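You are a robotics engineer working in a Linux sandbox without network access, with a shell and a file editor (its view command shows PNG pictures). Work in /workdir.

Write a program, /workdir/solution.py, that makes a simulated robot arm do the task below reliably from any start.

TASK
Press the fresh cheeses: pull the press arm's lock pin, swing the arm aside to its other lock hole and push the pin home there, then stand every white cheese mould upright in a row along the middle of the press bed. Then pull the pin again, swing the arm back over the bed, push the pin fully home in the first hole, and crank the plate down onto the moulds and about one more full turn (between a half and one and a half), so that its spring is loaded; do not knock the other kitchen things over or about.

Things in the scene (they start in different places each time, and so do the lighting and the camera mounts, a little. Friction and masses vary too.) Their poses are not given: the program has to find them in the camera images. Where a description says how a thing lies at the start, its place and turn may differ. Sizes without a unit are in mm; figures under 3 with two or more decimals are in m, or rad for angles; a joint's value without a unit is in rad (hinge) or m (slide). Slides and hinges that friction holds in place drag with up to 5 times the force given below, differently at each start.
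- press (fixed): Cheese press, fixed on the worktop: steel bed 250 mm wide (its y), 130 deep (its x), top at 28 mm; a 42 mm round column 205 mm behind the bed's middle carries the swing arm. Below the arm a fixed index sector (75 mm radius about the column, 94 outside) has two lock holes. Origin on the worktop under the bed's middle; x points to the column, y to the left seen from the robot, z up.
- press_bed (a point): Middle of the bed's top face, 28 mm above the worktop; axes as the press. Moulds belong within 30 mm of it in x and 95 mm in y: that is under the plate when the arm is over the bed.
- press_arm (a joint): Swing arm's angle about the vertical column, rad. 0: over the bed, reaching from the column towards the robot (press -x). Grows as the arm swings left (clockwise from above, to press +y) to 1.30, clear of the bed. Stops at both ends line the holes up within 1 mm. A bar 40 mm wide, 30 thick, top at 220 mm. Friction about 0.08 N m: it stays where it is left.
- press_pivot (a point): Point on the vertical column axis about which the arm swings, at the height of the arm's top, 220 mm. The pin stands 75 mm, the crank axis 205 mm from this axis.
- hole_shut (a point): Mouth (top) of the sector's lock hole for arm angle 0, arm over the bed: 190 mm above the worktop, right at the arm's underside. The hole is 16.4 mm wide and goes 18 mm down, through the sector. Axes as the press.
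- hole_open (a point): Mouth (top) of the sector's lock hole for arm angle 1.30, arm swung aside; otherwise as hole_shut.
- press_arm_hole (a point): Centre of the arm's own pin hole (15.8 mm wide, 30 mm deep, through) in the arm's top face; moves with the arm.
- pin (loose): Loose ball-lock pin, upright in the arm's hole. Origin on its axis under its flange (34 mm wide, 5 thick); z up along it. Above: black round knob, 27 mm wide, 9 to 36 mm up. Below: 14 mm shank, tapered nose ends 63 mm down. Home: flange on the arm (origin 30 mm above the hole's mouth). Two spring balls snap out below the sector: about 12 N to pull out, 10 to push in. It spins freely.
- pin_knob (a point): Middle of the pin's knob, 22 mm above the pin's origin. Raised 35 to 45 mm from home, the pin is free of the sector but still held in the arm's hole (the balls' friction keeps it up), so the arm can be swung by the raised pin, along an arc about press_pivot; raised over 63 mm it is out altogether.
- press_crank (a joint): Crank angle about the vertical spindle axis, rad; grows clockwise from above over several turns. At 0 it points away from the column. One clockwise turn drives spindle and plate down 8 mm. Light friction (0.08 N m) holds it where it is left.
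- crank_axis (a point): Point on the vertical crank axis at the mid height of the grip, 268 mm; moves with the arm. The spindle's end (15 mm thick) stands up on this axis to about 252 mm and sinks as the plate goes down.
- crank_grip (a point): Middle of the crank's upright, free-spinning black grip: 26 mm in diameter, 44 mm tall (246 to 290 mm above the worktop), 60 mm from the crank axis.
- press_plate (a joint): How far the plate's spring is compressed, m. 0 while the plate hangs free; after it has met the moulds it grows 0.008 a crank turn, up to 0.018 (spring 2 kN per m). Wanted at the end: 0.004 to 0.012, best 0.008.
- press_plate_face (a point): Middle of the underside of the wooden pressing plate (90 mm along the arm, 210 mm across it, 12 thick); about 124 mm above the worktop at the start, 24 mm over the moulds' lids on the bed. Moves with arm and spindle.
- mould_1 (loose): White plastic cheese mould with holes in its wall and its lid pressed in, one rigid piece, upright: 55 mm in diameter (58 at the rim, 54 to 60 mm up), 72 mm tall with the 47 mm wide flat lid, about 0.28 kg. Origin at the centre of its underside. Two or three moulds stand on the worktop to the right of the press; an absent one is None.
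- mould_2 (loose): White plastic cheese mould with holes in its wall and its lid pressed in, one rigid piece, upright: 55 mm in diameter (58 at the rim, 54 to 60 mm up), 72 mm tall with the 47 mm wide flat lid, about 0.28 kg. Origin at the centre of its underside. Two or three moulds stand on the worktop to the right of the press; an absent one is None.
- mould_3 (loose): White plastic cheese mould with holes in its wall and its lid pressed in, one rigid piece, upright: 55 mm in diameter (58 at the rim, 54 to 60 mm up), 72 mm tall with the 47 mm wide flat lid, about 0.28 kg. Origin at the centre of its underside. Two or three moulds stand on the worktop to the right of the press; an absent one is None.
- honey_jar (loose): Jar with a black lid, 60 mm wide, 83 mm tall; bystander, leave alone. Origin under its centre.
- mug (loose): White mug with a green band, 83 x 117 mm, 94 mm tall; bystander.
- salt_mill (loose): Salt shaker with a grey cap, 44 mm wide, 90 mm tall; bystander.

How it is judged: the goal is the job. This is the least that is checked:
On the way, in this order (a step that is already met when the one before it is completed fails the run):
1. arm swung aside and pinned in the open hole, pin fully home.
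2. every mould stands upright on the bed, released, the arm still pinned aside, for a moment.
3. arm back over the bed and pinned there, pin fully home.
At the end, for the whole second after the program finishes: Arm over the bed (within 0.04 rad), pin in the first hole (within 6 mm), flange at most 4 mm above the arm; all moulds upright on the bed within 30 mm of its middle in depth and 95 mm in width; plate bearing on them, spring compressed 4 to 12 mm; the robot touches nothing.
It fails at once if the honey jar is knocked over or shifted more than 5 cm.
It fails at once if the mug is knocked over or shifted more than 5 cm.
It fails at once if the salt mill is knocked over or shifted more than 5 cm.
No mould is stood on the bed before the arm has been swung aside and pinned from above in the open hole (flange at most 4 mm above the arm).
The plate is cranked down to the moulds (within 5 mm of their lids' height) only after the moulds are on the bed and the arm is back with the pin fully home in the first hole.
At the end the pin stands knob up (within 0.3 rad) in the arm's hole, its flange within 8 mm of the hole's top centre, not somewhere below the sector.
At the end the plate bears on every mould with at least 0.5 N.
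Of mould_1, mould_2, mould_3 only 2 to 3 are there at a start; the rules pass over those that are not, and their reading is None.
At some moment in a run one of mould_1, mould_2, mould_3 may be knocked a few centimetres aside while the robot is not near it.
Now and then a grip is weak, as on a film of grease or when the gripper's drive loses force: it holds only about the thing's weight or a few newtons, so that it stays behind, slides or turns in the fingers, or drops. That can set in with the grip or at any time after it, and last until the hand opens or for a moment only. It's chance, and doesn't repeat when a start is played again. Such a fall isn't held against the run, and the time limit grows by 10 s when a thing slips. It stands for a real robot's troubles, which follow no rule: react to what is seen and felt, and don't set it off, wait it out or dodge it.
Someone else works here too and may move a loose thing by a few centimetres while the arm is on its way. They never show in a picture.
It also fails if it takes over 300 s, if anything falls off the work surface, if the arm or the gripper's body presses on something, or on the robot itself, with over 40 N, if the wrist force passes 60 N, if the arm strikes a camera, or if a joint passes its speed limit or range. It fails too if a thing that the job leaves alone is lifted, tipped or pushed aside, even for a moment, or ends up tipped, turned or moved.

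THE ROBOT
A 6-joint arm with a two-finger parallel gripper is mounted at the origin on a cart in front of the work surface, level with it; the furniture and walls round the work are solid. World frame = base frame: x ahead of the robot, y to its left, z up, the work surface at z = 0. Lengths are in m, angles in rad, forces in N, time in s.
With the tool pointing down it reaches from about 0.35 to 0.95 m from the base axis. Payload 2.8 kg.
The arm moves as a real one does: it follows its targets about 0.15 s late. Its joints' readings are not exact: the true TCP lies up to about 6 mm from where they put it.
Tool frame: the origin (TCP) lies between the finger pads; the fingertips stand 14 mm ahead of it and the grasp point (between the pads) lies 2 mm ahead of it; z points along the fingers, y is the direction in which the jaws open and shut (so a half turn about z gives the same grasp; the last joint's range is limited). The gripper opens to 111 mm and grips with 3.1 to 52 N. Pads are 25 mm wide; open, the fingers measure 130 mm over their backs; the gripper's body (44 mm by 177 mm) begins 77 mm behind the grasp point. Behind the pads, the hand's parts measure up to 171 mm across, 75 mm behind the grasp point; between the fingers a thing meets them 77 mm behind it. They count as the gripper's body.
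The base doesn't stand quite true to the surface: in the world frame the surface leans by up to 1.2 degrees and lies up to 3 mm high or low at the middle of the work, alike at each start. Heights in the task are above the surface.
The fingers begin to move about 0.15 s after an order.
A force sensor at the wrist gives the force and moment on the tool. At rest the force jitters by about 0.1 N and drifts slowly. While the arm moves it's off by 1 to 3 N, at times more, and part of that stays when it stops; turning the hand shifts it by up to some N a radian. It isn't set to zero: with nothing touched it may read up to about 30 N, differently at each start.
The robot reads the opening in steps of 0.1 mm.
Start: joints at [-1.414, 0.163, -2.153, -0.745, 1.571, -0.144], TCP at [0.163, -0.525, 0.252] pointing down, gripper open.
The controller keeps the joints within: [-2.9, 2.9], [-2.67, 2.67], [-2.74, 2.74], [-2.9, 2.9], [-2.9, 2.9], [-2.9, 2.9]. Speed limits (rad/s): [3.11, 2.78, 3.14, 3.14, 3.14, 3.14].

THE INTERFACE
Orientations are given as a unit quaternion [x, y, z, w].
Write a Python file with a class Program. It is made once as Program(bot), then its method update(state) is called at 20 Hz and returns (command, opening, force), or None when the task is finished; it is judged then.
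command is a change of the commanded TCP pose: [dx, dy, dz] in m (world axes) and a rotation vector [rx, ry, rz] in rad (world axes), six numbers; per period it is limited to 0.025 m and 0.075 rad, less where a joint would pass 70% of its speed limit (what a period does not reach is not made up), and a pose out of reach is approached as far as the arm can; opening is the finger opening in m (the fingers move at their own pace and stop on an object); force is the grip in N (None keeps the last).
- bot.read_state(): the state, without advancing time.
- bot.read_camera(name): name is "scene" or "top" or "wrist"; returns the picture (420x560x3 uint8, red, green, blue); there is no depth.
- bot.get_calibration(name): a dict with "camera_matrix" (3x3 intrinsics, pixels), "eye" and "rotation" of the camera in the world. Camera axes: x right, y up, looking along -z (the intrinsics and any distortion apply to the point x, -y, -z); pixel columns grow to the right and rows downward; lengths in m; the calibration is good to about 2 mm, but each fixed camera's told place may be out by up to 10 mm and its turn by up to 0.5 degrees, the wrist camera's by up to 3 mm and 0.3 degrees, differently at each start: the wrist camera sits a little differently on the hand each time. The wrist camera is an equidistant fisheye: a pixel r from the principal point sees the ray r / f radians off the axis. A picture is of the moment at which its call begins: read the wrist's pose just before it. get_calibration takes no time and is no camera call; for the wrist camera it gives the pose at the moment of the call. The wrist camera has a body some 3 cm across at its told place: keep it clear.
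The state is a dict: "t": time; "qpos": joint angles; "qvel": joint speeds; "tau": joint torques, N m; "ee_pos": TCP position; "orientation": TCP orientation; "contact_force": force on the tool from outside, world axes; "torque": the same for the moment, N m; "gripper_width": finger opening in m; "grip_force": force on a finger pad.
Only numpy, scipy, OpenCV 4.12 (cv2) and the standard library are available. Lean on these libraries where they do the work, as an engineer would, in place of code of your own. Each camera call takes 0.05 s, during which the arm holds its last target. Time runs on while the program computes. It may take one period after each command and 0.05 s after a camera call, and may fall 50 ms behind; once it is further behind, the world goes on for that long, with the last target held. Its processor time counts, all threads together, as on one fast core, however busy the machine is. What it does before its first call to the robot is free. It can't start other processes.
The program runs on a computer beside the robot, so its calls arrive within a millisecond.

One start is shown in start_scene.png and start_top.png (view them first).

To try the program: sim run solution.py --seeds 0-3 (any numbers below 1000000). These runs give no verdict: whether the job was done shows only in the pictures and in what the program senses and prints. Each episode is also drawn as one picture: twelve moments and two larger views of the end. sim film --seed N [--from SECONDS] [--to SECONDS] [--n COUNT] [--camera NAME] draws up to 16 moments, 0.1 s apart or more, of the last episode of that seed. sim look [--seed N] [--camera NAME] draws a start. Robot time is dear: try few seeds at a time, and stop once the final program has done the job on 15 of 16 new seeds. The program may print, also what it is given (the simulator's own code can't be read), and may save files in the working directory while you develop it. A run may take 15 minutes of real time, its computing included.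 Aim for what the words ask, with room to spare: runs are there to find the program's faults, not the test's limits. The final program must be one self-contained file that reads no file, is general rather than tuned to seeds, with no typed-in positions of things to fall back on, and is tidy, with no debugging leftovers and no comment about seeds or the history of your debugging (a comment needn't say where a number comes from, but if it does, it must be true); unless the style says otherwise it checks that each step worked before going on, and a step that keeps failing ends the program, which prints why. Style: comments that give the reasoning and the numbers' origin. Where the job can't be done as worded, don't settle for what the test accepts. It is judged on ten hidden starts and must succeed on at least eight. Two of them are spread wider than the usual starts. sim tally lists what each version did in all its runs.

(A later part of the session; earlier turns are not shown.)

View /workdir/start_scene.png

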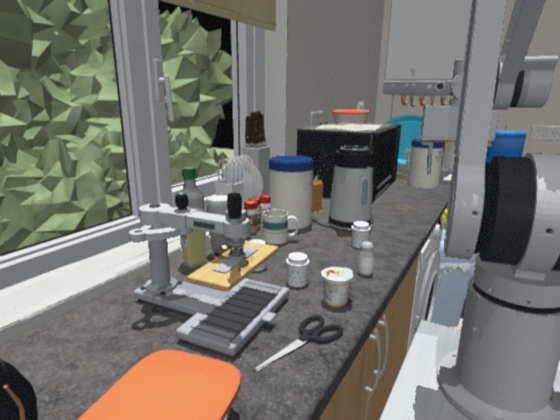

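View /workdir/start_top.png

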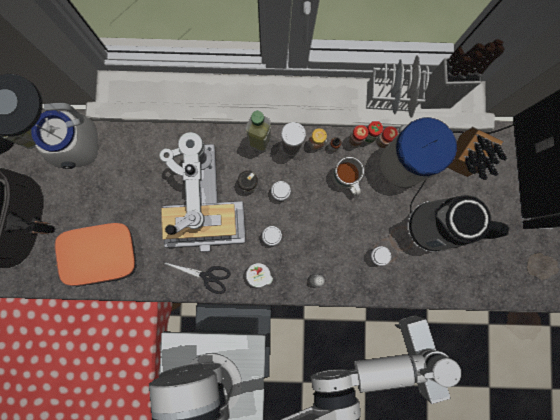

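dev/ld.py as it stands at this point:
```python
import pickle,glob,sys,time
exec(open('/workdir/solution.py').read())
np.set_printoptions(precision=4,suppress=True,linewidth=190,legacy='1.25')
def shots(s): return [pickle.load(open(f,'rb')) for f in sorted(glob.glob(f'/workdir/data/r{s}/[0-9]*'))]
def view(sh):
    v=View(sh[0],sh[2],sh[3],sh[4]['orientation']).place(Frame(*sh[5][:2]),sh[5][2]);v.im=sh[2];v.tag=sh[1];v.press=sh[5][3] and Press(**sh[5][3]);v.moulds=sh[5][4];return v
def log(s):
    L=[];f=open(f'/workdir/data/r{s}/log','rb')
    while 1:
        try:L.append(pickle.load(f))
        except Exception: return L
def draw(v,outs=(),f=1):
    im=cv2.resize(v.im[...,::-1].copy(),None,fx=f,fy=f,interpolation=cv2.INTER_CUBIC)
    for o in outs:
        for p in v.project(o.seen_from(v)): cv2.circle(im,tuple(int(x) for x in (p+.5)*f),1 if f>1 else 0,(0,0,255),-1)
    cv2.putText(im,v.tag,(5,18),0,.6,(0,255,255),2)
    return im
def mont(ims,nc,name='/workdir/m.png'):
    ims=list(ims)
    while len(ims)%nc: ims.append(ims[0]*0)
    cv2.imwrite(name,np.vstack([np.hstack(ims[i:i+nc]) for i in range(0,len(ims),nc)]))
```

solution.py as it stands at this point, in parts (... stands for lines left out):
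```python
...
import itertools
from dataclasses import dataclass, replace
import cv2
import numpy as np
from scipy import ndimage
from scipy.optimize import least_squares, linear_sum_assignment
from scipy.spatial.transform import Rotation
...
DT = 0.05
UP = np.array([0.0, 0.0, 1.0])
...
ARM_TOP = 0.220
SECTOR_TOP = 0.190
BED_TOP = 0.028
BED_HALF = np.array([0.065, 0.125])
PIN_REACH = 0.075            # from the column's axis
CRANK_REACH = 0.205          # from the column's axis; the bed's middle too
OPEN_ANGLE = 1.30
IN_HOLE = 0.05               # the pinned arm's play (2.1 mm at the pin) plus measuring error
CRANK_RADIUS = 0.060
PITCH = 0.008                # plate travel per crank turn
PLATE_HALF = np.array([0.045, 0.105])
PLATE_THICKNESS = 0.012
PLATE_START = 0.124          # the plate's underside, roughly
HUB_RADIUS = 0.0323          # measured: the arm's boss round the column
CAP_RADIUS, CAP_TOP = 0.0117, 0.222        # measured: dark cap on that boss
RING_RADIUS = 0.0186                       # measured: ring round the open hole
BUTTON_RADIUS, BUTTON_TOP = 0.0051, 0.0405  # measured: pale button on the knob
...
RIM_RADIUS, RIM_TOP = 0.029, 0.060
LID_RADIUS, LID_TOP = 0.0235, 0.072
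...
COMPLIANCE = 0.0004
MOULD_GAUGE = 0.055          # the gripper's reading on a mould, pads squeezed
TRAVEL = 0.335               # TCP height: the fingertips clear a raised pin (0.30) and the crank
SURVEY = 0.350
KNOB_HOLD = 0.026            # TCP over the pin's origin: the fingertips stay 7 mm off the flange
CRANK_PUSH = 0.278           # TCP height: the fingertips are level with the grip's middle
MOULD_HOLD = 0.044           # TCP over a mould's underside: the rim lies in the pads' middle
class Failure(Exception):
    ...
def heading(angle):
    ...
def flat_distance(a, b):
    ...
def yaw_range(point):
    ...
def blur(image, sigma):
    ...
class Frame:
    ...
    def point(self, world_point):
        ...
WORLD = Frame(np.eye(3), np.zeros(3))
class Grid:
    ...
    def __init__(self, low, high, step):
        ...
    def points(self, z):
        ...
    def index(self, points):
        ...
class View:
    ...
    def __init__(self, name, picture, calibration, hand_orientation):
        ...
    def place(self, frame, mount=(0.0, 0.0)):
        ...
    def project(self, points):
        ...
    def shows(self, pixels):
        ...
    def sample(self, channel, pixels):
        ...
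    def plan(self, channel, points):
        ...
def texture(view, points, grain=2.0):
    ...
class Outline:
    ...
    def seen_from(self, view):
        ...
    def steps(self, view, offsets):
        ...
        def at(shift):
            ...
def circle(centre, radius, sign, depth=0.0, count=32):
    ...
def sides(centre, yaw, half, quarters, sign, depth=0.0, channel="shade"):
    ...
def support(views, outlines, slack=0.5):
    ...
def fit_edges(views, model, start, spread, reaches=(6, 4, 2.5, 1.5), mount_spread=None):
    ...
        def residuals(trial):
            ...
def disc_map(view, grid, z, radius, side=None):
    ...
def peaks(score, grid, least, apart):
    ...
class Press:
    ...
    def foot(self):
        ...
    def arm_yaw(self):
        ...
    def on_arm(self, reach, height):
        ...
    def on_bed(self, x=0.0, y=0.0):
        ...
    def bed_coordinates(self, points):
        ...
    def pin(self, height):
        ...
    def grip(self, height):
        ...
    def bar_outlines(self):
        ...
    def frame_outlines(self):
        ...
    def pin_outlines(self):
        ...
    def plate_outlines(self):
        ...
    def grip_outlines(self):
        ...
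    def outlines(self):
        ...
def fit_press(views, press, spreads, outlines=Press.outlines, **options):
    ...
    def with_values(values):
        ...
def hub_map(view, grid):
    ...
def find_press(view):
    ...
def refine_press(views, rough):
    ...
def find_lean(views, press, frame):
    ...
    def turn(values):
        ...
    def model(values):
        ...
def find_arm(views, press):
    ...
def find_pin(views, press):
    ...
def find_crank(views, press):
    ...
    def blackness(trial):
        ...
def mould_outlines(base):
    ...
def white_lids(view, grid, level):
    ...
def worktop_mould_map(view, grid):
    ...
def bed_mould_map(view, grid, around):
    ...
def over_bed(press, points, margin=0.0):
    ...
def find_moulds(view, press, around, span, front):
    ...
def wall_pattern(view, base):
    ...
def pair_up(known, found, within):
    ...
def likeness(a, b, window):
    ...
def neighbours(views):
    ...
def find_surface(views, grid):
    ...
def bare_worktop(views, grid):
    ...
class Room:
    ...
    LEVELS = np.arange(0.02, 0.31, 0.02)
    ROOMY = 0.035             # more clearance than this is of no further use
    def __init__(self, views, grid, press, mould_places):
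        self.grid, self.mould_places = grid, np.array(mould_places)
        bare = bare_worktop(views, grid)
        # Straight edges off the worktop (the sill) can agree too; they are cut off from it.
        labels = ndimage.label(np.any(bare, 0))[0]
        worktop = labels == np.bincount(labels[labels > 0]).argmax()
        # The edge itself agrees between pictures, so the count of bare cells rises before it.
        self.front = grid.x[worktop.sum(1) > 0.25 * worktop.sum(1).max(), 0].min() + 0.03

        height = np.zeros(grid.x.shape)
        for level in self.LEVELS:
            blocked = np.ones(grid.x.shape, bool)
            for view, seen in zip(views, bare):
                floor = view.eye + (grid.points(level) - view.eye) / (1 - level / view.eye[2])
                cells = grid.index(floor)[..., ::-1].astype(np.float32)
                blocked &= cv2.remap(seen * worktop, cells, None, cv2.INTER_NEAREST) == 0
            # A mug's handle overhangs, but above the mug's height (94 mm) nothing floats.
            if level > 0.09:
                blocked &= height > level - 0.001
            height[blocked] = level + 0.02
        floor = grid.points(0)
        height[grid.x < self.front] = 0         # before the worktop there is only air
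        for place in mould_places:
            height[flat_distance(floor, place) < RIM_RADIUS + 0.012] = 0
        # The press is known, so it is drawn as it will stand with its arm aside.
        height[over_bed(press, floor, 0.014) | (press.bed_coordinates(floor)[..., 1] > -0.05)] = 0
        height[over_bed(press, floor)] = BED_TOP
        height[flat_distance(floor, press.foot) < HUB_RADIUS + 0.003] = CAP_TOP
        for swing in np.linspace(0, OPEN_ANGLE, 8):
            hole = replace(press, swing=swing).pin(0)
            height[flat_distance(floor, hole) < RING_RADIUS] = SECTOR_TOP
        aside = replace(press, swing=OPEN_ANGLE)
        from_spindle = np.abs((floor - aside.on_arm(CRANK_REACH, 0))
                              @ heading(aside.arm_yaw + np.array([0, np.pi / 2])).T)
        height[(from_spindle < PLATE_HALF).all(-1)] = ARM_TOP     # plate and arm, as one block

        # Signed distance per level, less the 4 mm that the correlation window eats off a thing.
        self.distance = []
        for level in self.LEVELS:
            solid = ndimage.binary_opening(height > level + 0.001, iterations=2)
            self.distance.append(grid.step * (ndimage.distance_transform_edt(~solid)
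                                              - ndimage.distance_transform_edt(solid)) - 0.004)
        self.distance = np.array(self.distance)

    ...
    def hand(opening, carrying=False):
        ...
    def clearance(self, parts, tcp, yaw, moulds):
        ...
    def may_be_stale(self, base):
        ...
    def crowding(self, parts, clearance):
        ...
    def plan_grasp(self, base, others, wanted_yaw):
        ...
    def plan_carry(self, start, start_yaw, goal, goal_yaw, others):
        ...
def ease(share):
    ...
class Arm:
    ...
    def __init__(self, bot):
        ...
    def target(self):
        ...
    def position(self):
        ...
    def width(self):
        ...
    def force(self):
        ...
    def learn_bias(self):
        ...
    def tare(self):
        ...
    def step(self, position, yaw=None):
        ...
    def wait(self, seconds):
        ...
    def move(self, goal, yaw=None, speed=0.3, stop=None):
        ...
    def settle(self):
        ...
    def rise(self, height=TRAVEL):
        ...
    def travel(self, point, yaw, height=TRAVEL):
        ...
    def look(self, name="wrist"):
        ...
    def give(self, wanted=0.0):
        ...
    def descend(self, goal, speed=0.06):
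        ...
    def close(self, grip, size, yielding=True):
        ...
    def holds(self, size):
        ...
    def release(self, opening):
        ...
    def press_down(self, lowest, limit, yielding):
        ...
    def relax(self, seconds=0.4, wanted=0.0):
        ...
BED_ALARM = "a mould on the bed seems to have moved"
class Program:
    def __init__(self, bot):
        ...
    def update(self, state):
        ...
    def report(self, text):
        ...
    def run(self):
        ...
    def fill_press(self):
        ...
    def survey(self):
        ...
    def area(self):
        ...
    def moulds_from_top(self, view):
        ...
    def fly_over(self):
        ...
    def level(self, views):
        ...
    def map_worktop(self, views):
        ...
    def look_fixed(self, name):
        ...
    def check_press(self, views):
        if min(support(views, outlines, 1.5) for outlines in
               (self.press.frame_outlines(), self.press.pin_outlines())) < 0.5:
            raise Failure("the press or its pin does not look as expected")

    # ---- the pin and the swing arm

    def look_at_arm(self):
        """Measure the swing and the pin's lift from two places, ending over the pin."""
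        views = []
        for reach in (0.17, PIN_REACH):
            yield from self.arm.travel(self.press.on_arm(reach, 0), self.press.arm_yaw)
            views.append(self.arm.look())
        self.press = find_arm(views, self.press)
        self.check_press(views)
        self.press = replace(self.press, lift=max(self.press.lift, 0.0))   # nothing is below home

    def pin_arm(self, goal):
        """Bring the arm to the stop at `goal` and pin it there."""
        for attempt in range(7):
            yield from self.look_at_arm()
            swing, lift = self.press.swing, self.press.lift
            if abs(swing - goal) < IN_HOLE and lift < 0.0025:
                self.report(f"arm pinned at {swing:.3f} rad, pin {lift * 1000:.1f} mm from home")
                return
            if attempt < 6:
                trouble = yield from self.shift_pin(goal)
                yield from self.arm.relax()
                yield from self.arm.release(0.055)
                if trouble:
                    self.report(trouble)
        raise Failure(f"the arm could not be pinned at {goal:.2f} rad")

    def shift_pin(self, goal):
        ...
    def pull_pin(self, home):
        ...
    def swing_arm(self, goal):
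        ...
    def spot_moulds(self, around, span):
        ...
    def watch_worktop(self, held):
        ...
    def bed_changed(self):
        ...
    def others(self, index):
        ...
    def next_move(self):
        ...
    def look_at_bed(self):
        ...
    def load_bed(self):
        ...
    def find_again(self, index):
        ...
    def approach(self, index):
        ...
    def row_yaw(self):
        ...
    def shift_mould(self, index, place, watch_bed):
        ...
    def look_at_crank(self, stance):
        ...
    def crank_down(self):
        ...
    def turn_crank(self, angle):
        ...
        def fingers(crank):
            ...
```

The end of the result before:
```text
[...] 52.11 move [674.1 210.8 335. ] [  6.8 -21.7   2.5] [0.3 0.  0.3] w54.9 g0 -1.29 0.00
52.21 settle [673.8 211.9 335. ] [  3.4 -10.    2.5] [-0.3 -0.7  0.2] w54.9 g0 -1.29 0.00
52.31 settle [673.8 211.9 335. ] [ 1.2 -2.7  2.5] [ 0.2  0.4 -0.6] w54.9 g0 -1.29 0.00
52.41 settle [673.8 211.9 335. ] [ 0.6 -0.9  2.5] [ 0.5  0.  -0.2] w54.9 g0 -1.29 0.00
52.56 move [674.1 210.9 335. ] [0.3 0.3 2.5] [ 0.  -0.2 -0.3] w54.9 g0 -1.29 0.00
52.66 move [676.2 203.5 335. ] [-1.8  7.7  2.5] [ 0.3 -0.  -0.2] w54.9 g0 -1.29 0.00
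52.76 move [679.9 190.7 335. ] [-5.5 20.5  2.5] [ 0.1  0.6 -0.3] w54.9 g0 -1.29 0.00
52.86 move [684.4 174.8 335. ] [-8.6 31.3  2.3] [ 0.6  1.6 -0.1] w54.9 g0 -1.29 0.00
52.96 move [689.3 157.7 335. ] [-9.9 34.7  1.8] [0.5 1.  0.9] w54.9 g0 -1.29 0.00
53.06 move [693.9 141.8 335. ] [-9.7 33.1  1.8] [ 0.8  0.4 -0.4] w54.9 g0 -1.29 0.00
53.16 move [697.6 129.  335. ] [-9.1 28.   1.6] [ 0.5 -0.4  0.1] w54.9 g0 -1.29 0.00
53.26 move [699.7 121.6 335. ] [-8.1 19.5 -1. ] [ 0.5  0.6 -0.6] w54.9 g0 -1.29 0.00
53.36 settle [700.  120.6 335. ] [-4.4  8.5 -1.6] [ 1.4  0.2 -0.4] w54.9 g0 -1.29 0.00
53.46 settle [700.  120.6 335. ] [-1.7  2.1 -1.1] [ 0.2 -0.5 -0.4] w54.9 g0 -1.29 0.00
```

```bash
cd /workdir && cat > dev/m208.py <<'P'
from ld import *
s=sys.argv[1]
S=shots(s);L=log(s);V=[view(x) for x in S]
print([v.tag for v in V])
p=Press(**[l for l in L if l['press'] and l['t']>27][0]['press'])
class B:
    def read_state(s): return S[0][4]
P=Program(B());P.press=p;P.moulds=[m.copy() for m in [l for l in L if l['t']>27][0]['moulds']]
print(P.moulds)
F=[v.place(WORLD) for v in V if v.tag.startswith('fly_over')]
P.press=replace(p);P.level(F);P.map_worktop(F);R=P.room;g=R.grid
ims=[]
x0,x1,y0,y1=.25,.62,-.35,.15
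sl=(slice(int((x0-g.low[0])/g.step),int((x1-g.low[0])/g.step)),slice(int((y0-g.low[1])/g.step),int((y1-g.low[1])/g.step)))
up=lambda a:cv2.resize(np.ascontiguousarray(a[sl][::-1,::-1]),None,fx=2,fy=2,interpolation=0)
for k in (0,1,2,3):
    M=cv2.cvtColor((np.clip(R.distance[k]/.035,0,1)*130+100*(R.distance[k]>0)).astype(np.uint8),8)
    for m in P.moulds: cv2.circle(M,tuple(g.index(m)[::-1].astype(int).tolist()),int(.029/.0025),(0,0,255))
    ims.append(up(M))
bare=bare_worktop(F,g)
for v,b in list(zip(F,bare))[-8:]:
    px=v.project(g.points(0)).astype(np.float32);im=cv2.remap(v.im[...,::-1].copy(),px,None,1)
    im[b>0]=(im[b>0]*.6+[0,100,0]).astype(np.uint8);cv2.circle(im,tuple(g.index(v.eye)[::-1].astype(int).tolist()),3,(0,0,255),-1);ims.append(up(im))
mont(ims,4)
for i,m in enumerate(P.moulds):
    yaws=np.arange(*yaw_range(m),0.2)
    for op in (.084,.072):
        parts=R.hand(op);c=R.clearance(parts,m+MOULD_HOLD*UP,yaws,P.others(i))
        print(i,op,(c[:,:4].min(1)*1e3).round().astype(int))
print(yaws)
P
python3 dev/m208.py 208
python3 - <<'P'
import sys; sys.path.insert(0,'dev')
from ld import *
for s in ['208','23','24','6','100','101','102']:
    V=[view(x) for x in shots(s)];A=[v for v in V if v.tag.startswith('look_at_arm')]
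    print(s,[(A[i+1].tag.split()[1],round(find_arm(A[i:i+2],A[i].press).lift*1e3,1)) for i in range(0,len(A),2)])
P
```

View /workdir/m.png

```text
['survey 0.0', 'survey 0.1', 'fly_over 2.7', 'fly_over 4.2', 'fly_over 5.6', 'fly_over 6.8', 'fly_over 8.3', 'fly_over 9.7', 'fly_over 10.9', 'fly_over 12.9', 'fly_over 14.0', 'fly_over 15.9', 'fly_over 17.3', 'fly_over 19.1', 'survey 20.2', 'survey 23.3', 'survey 25.0', 'survey 26.3', 'look_at_arm 30.2', 'look_at_arm 31.5', 'pull_pin 35.8', 'pull_pin 38.0', 'look_at_arm 52.5', 'look_at_arm 53.6', 'update 54.1', 'update 54.1']
[array([ 0.4225, -0.1344,  0.    ]), array([ 0.5625, -0.3019,  0.    ]), array([ 0.3775, -0.3844,  0.    ])]
0 0.084 [-20 -20 -20 -22 -21 -21 -20 -20 -21 -20 -20 -20 -19 -21 -20 -18 -20 -21 -21 -22 -21 -21 -21 -21 -20 -20 -20 -20 -20]
0 0.072 [-14 -14 -16 -16 -14 -14 -14 -14 -14 -16 -14 -16 -16 -16 -14 -14 -14 -14 -14 -14 -16 -14 -16 -14 -16 -14 -14 -14 -14]
1 0.084 [60 58 56 57 58 63 68 76 83 84 81 82 82 76 69 62 59 58 58 57 58 63 70 78 85 83 83 81 83]
1 0.072 [64 63 64 63 63 66 70 78 85 89 88 88 86 80 73 68 64 63 63 62 63 68 73 80 88 88 88 87 83]
2 0.084 [ 12  19   9   3  -6 -16 -10 -16 -16 -14 -14 -14 -10 -14  -4   5  14  17   7  -1  -8 -16 -16 -16 -16 -16  -8 -16 -10]
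2 0.072 [  9  16   8   1 -10 -16 -14 -16 -16 -14 -14 -14  -8 -16  -5   2  13  13   6  -2 -14 -16 -14 -14 -14 -14 -10 -16 -10]
[-3.7616 -3.5616 -3.3616 -3.1616 -2.9616 -2.7616 -2.5616 -2.3616 -2.1616 -1.9616 -1.7616 -1.5616 -1.3616 -1.1616 -0.9616 -0.7616 -0.5616 -0.3616 -0.1616  0.0384  0.2384  0.4384  0.6384
  0.8384  1.0384  1.2384  1.4384  1.6384  1.8384]
208 [('31.5', -2.4), ('53.6', -1.2)]
23 [('31.0', -1.8), ('52.5', -0.5), ('114.9', 0.1), ('136.0', -1.7)]
24 [('33.5', -1.4), ('55.7', -0.3), ('146.3', -0.8), ('168.5', -1.1)]
6 [('32.7', -1.5), ('54.9', 0.0), ('114.8', -0.1), ('137.0', -1.3)]
100 [('31.1', -2.5), ('54.0', -1.1), ('108.2', -0.8), ('118.6', -0.7), ('132.9', 37.1), ('149.9', -2.0)]
101 [('31.0', -2.2), ('53.3', 0.0), ('105.8', -0.1), ('128.0', -1.9), ('130.6', -1.9), ('152.5', 0.1), ('157.3', -0.3), ('179.4', -1.9)]
102 [('31.5', -2.1), ('56.0', -1.4), ('129.7', -1.6), ('144.2', 37.4), ('161.0', -1.7)]
```

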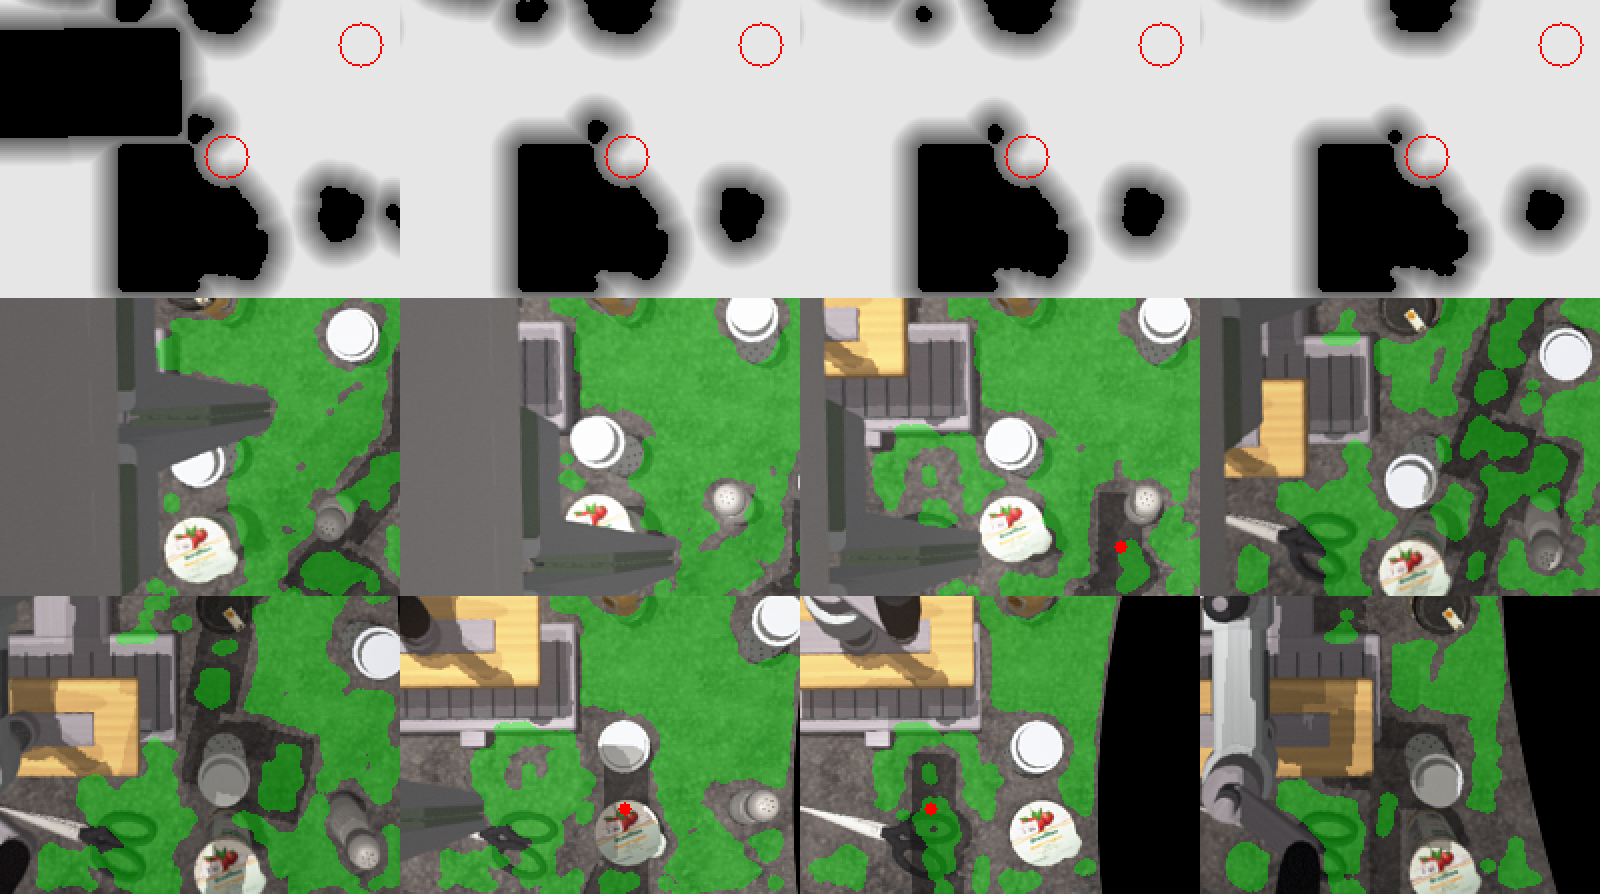

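```bash
cd /workdir && ls data/top | wc -l; ls data/top | head -3; cat > dev/comp.py <<'P'
from ld import *
ims=[]
for s in sys.argv[1:]:
    S=shots(s);L=log(s);V=[view(x) for x in S]
    l=[l for l in L if l['press'] and l['t']>30][0];p=Press(**l['press'])
    class B:
        def read_state(s): return S[0][4]
    P=Program(B());P.press=p;P.moulds=[m.copy() for m in l['moulds']]
    F=[v.place(WORLD) for v in V if v.tag.startswith('fly_over') and float(v.tag.split()[1])<30]
    P.level(F);g=P.area();bare=bare_worktop(F,g)
    lab,n=ndimage.label(np.any(bare,0));cnt=np.bincount(lab.ravel());cnt[0]=0;big=cnt.argmax()
    top=V[0];top.place(V[-1].__dict__.get('fr',WORLD))
    im=cv2.remap(top.im[...,::-1].copy(),top.project(g.points(0)).astype(np.float32),None,1)
    im[lab==big]=im[lab==big]*.6+[0,90,0];im[(lab>0)&(lab!=big)]=im[(lab>0)&(lab!=big)]*.4+[0,0,150]
    im=np.ascontiguousarray(im[::-1,::-1]);cv2.putText(im,s,(5,20),0,.7,(0,255,255),2);ims.append(cv2.resize(im,(530,354)))
    print(s,'main x',g.x[lab==big].min().round(3),g.x[lab==big].max().round(3),[(int(cnt[k]*g.step**2*1e4),g.x[lab==k].mean().round(2),g.y[lab==k].mean().round(2)) for k in range(1,n+1) if k!=big and cnt[k]*g.step**2>5e-4])
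mont(ims,3)
P
python3 dev/comp.py 208 23 24 6 100 101 102
```

View /workdir/m.png

```text
36
0.png
1.png
10.png
208 main x 0.218 0.833 [(303, 0.34, -0.01), (5, 0.82, -0.13), (121, 0.86, -0.21), (7, 0.87, 0.07)]
23 main x 0.213 0.828 [(7, 0.64, 0.0), (79, 0.82, -0.29), (107, 0.86, -0.21)]
24 main x 0.21 0.84 [(21, 0.27, 0.12), (68, 0.81, -0.34), (89, 0.86, -0.25), (12, 0.87, -0.05), (5, 0.87, 0.07)]
6 main x 0.21 0.825 [(72, 0.81, -0.34), (12, 0.82, -0.2), (113, 0.86, -0.2), (5, 0.86, -0.48)]
100 main x 0.22 0.83 [(90, 0.81, -0.31), (111, 0.86, -0.2)]
101 main x 0.223 0.833 [(5, 0.48, -0.61), (57, 0.78, -0.03), (115, 0.86, -0.21)]
102 main x 0.22 0.838 [(5, 0.21, -0.11), (13, 0.47, 0.0), (5, 0.5, 0.2), (19, 0.54, 0.01), (192, 0.85, -0.25), (6, 0.79, 0.11), (12, 0.82, -0.22), (10, 0.82, -0.17), (5, 0.86, 0.06)]
```

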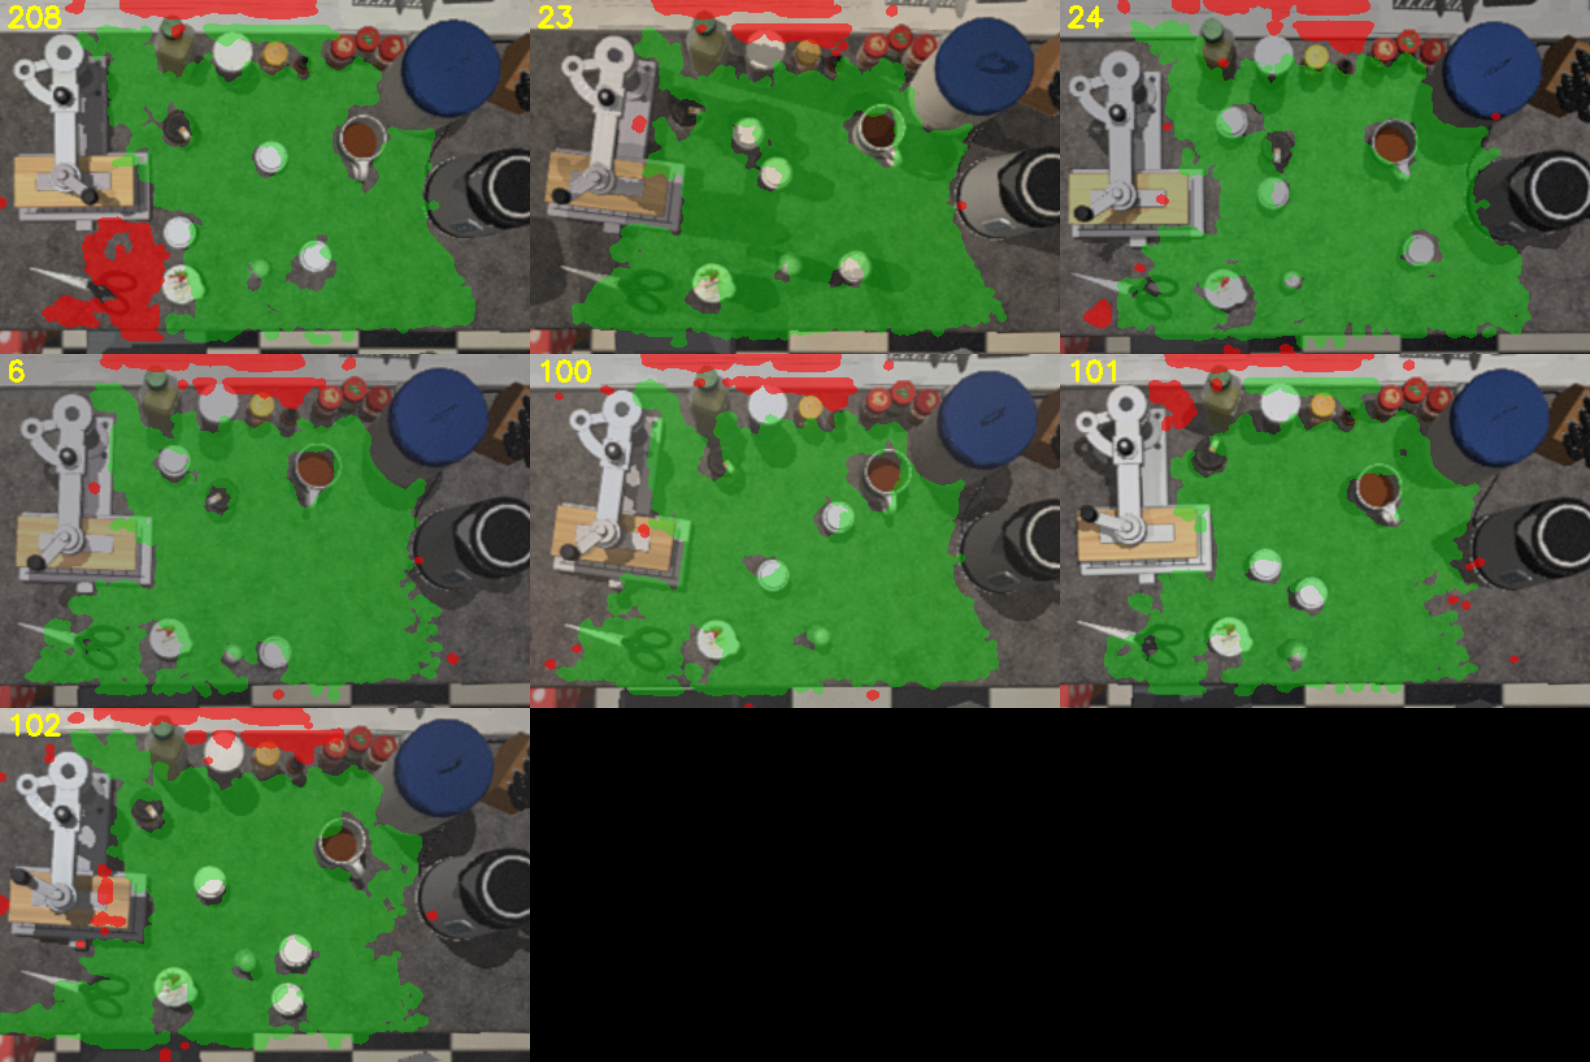

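```bash
cd /workdir && cp solution.py dev/v12.py && python3 - <<'P'
s=open('solution.py').read()
old='''        # Straight edges off the worktop (the sill) can agree too; they are cut off from it.
        labels = ndimage.label(np.any(bare, 0))[0]
        worktop = labels == np.bincount(labels[labels > 0]).argmax()
'''
new='''        # Things may cut the worktop into several patches. But straight edges agree too: in
        # strips on the sill behind the column, and in bits of up to 20 cm^2 (measured).
        labels, count = ndimage.label(np.any(bare, 0))
        before_column = np.bincount(labels[grid.x < press.x - 0.05], minlength=count + 1)
        worktop = (labels > 0) & (before_column[labels] * grid.step ** 2 > 0.003)
'''
assert old in s
open('solution.py','w').write(s.replace(old,new))
P
python3 dev/m208.py 208 | sed -n 3,12p; cp m.png m1.png
cat > dev/syn.py <<'P'
from ld import *
import copy
rng=np.random.default_rng(int(sys.argv[1]));ims=[]
for s in sys.argv[2:]:
    S=shots(s);L=log(s)
    l=[l for l in L if l['press'] and l['t']>30][0];p=Press(**l['press'])
    class B:
        def read_state(s): return S[0][4]
    P=Program(B());P.press=p;P.moulds=[m.copy() for m in l['moulds']]
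    FS=[x for x in S if x[1].startswith('fly_over') and float(x[1].split()[1])<30]
    F=[view(x).place(WORLD) for x in FS];fr=P.level(F);P.map_worktop(F);R0=P.room;g=R0.grid
    foot=np.array([[0,0,.021,RIM_RADIUS,1]]);n=0
    while n<12:
        b=np.array([rng.uniform(.33,.72),p.on_bed()[1]-rng.uniform(.15,.6),0])
        c=R0.clearance(foot,b,0.,P.moulds)[0]
        if not 0<c<.03: continue
        n+=1;G=[]
        for x,v in zip(FS,F):
            im=x[2].copy();h=cv2.convexHull(v.project(np.vstack([circle(b+z*UP,r,1).points for z,r in((0,.0275),(.06,.029),(.072,.0235))])).astype(np.int32))
            cv2.fillConvexPoly(im,h,(190,190,190));G.append(View(x[0],im,x[3],x[4]['orientation']).place(fr))
        R=Room(G,g,p,list(R0.mould_places)+[b])
        def best(R):
            y=np.arange(*yaw_range(b),.04);return max(R.clearance(R.hand(o),b+MOULD_HOLD*UP,y,P.moulds)[:,:4].min(1).max() for o in(.084,.072))*1e3
        try:
            yaw,op=R.plan_grasp(b,P.moulds,P.row_yaw());W=R.plan_carry(b,yaw,p.on_bed(y=.072),P.row_yaw(),P.moulds)
            r='chosen true %.0f op %.0f h %.0f'%(R0.clearance(R.hand(op),b+MOULD_HOLD*UP,yaw,P.moulds)[:4].min()*1e3,op*1e3,W[0][0][2]*1e3)
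        except Failure:
            r='REFUSED'
            for RR in (R0,R):
                M=cv2.cvtColor((np.clip(RR.distance[0]/.035,0,1)*130+100*(RR.distance[0]>0)).astype(np.uint8),8)
                for m in P.moulds+[b]: cv2.circle(M,tuple(g.index(m)[::-1].astype(int).tolist()),11,(0,0,255) if m is b else (255,0,0))
                ims.append(M[::-1,::-1])
        print(s,b[:2].round(2),'gap %.0f best true %.0f mapped %.0f'%(c*1e3,best(R0),best(R)),r,flush=True)
if ims: mont(ims,4)
P
time python3 dev/syn.py 1 208 23 24 6 100 101 102 > dev/syn.txt; cat dev/syn.txt
```

```text
0 0.084 [-19 -19 -16  -5   1  -6 -18 -20 -21 -20 -20 -20 -19 -21 -20 -18 -18 -20 -14  -2   1 -10 -19 -20 -20 -20 -20 -20 -20]
0 0.072 [-14 -14 -14  -3   4  -5 -14 -14 -14 -16 -14 -16 -16 -16 -14 -14 -14 -14 -10  -3   1  -8 -14 -14 -16 -14 -14 -14 -14]
1 0.084 [60 58 56 57 58 63 68 76 83 84 81 82 82 76 69 62 59 58 58 57 58 63 70 78 85 83 83 81 83]
1 0.072 [64 63 64 63 63 66 70 78 85 89 88 88 86 80 73 68 64 63 63 62 63 68 73 80 88 88 88 87 83]
2 0.084 [ 12  19   9   3  -6 -16 -10 -16 -16 -14 -14 -14 -10 -14  -4   5  14  17   7  -1  -8 -16 -16 -16 -16 -16  -8 -16 -10]
2 0.072 [  9  16   8   1 -10 -16 -14 -16 -16 -14 -14 -14  -8 -16  -5   2  13  13   6  -2 -14 -16 -14 -14 -14 -14 -10 -16 -10]
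[-3.7616 -3.5616 -3.3616 -3.1616 -2.9616 -2.7616 -2.5616 -2.3616 -2.1616 -1.9616 -1.7616 -1.5616 -1.3616 -1.1616 -0.9616 -0.7616 -0.5616 -0.3616 -0.1616  0.0384  0.2384  0.4384  0.6384
  0.8384  1.0384  1.2384  1.4384  1.6384  1.8384]
208 [ 0.65 -0.29] gap 21 best true 36 mapped 30 chosen true 36 op 84 h 99
208 [ 0.54 -0.11] gap 4 best true -2 mapped -6 chosen true -7 op 72 h 99
208 [ 0.62 -0.34] gap 16 best true 30 mapped 28 chosen true 26 op 84 h 169
208 [ 0.46 -0.46] gap 20 best true 48 mapped 45 chosen true 35 op 84 h 99
208 [ 0.41 -0.22] gap 18 best true 27 mapped 22 chosen true 24 op 84 h 169
208 [ 0.62 -0.23] gap 25 best true 21 mapped 21 chosen true 11 op 84 h 99
208 [ 0.52 -0.54] gap 7 best true 23 mapped -2 REFUSED
208 [ 0.54 -0.23] gap 20 best true 40 mapped 40 chosen true 37 op 84 h 99
208 [ 0.53 -0.15] gap 16 best true 26 mapped 8 chosen true 15 op 84 h 169
208 [ 0.51 -0.13] gap 13 best true 13 mapped 3 chosen true 1 op 72 h 99
208 [ 0.56 -0.22] gap 25 best true 41 mapped 41 chosen true 34 op 84 h 99
208 [ 0.66 -0.33] gap 29 best true 36 mapped 21 chosen true 27 op 84 h 169
23 [ 0.39 -0.47] gap 23 best true 51 mapped 13 chosen true 11 op 84 h 99
23 [ 0.4  -0.47] gap 24 best true 51 mapped 51 chosen true 35 op 84 h 99
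23 [ 0.4  -0.14] gap 5 best true 24 mapped 22 chosen true 17 op 84 h 99
23 [ 0.67 -0.32] gap 13 best true 16 mapped 9 chosen true 13 op 84 h 99
23 [ 0.44 -0.11] gap 2 best true 22 mapped 22 chosen true 22 op 84 h 99
23 [ 0.66 -0.23] gap 2 best true 21 mapped 19 chosen true 12 op 84 h 169
23 [ 0.43 -0.29] gap 18 best true 43 mapped 42 chosen true 36 op 84 h 99
23 [ 0.59 -0.3 ] gap 14 best true 32 mapped 22 chosen true 19 op 84 h 169
23 [ 0.65 -0.26] gap 14 best true 16 mapped 16 chosen true 7 op 84 h 169
23 [ 0.43 -0.14] gap 28 best true 24 mapped 24 chosen true 18 op 84 h 99
23 [ 0.43 -0.45] gap 29 best true 56 mapped 56 chosen true 33 op 84 h 99
23 [ 0.48 -0.29] gap 13 best true 43 mapped 26 chosen true 29 op 84 h 99
24 [ 0.59 -0.33] gap 20 best true 45 mapped 28 chosen true 33 op 84 h 99
24 [ 0.5  -0.29] gap 0 best true 22 mapped 18 chosen true 17 op 84 h 169
24 [ 0.44 -0.26] gap 17 best true 42 mapped 42 chosen true 35 op 84 h 99
24 [ 0.56 -0.54] gap 14 best true 9 mapped 1 REFUSED
24 [ 0.6  -0.35] gap 12 best true 35 mapped 29 chosen true 30 op 84 h 169
24 [ 0.36 -0.34] gap 22 best true 50 mapped 43 chosen true 43 op 84 h 169
24 [ 0.41 -0.18] gap 16 best true 28 mapped 24 chosen true 24 op 84 h 99
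24 [ 0.4 -0.3] gap 8 best true 40 mapped 37 chosen true 38 op 84 h 99
24 [ 0.48 -0.56] gap 5 best true 23 mapped 17 chosen true 18 op 84 h 99
24 [ 0.48 -0.55] gap 19 best true 26 mapped 26 chosen true 21 op 84 h 99
24 [ 0.41 -0.57] gap 10 best true 31 mapped 27 chosen true 20 op 84 h 169
24 [ 0.34 -0.35] gap 25 best true 53 mapped 52 chosen true 46 op 84 h 169
6 [ 0.41 -0.54] gap 16 best true 32 mapped -1 chosen true 18 op 84 h 99
6 [ 0.38 -0.23] gap 26 best true 25 mapped 25 chosen true 22 op 84 h 99
6 [ 0.55 -0.3 ] gap 15 best true 33 mapped 27 chosen true 29 op 84 h 99
6 [ 0.36 -0.56] gap 2 best true 15 mapped -6 REFUSED
6 [ 0.39 -0.56] gap 9 best true 14 mapped -10 REFUSED
6 [ 0.59 -0.51] gap 13 best true 19 mapped 12 chosen true 16 op 84 h 99
6 [ 0.38 -0.29] gap 25 best true 33 mapped 33 chosen true 32 op 84 h 99
6 [ 0.57 -0.14] gap 10 best true 23 mapped 9 chosen true 9 op 72 h 99
6 [ 0.51 -0.53] gap 18 best true 36 mapped 23 chosen true 24 op 84 h 99
6 [ 0.45 -0.14] gap 5 best true 22 mapped 22 chosen true 16 op 84 h 99
6 [ 0.37 -0.56] gap 3 best true 15 mapped -3 chosen true 6 op 84 h 99
6 [ 0.38 -0.3 ] gap 25 best true 39 mapped 39 chosen true 34 op 84 h 99
100 [ 0.58 -0.53] gap 2 best true 3 mapped -8 REFUSED
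100 [ 0.5  -0.37] gap 2 best true 34 mapped 34 chosen true 34 op 84 h 169
100 [ 0.48 -0.36] gap 17 best true 43 mapped 43 chosen true 33 op 84 h 169
100 [ 0.49 -0.53] gap 13 best true 35 mapped 23 chosen true 31 op 84 h 169
100 [ 0.41 -0.17] gap 18 best true 28 mapped 27 chosen true 28 op 84 h 99
100 [ 0.47 -0.13] gap 23 best true 37 mapped 37 chosen true 36 op 84 h 99
100 [ 0.58 -0.13] gap 8 best true 26 mapped -2 chosen true -3 op 72 h 99
100 [ 0.64 -0.23] gap 17 best true 11 mapped 9 chosen true 10 op 84 h 99
100 [ 0.53 -0.24] gap 26 best true 40 mapped 40 chosen true 33 op 84 h 99
100 [ 0.4  -0.33] gap 8 best true 29 mapped 24 chosen true 23 op 84 h 169
100 [ 0.48 -0.39] gap 26 best true 51 mapped 51 chosen true 42 op 84 h 169
100 [ 0.52 -0.12] gap 7 best true 26 mapped 26 chosen true 24 op 84 h 99
101 [ 0.69 -0.43] gap 7 best true 19 mapped 9 chosen true 17 op 72 h 169
101 [ 0.5  -0.41] gap 3 best true 25 mapped 16 chosen true 20 op 84 h 169
101 [ 0.48 -0.43] gap 18 best true 47 mapped 39 chosen true 45 op 84 h 169
101 [ 0.54 -0.32] gap 20 best true 45 mapped 43 chosen true 36 op 84 h 99
101 [ 0.6 -0.5] gap 10 best true 13 mapped -4 REFUSED
101 [ 0.48 -0.4 ] gap 25 best true 46 mapped 36 chosen true 41 op 84 h 169
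101 [ 0.49 -0.26] gap 7 best true 13 mapped 13 chosen true 12 op 84 h 169
101 [ 0.49 -0.29] gap 21 best true 23 mapped 23 chosen true 22 op 84 h 169
101 [ 0.57 -0.15] gap 12 best true 18 mapped 13 chosen true 10 op 84 h 99
101 [ 0.37 -0.22] gap 17 best true 13 mapped 6 chosen true 6 op 72 h 169
101 [ 0.49 -0.45] gap 2 best true 39 mapped 36 chosen true 35 op 84 h 169
101 [ 0.45 -0.36] gap 27 best true 54 mapped 54 chosen true 37 op 84 h 169
102 [ 0.43 -0.29] gap 3 best true 13 mapped 10 chosen true 10 op 84 h 169
102 [ 0.44 -0.3 ] gap 14 best true 13 mapped 7 chosen true 7 op 84 h 169
102 [ 0.66 -0.21] gap 2 best true 31 mapped 18 chosen true 25 op 84 h 99
102 [ 0.39 -0.45] gap 22 best true 40 mapped -3 chosen true 3 op 84 h 169
102 [ 0.45 -0.27] gap 22 best true 36 mapped 34 chosen true 36 op 84 h 99
102 [ 0.43 -0.43] gap 24 best true 43 mapped 1 chosen true 32 op 72 h 169
102 [ 0.64 -0.23] gap 22 best true 45 mapped 45 chosen true 45 op 84 h 99
102 [ 0.68 -0.15] gap 4 best true -1 mapped -14 REFUSED
102 [ 0.68 -0.3 ] gap 13 best true 16 mapped 15 chosen true 12 op 84 h 99
102 [ 0.43 -0.12] gap 7 best true 14 mapped 14 chosen true 10 op 84 h 99
102 [ 0.45 -0.35] gap 2 best true 34 mapped 34 chosen true 34 op 84 h 99
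102 [ 0.47 -0.51] gap 2 best true -4 mapped -14 REFUSED

real	5m26.398s
user	5m16.240s
sys	0m13.287s
```

View /workdir/m1.png

View /workdir/m.png

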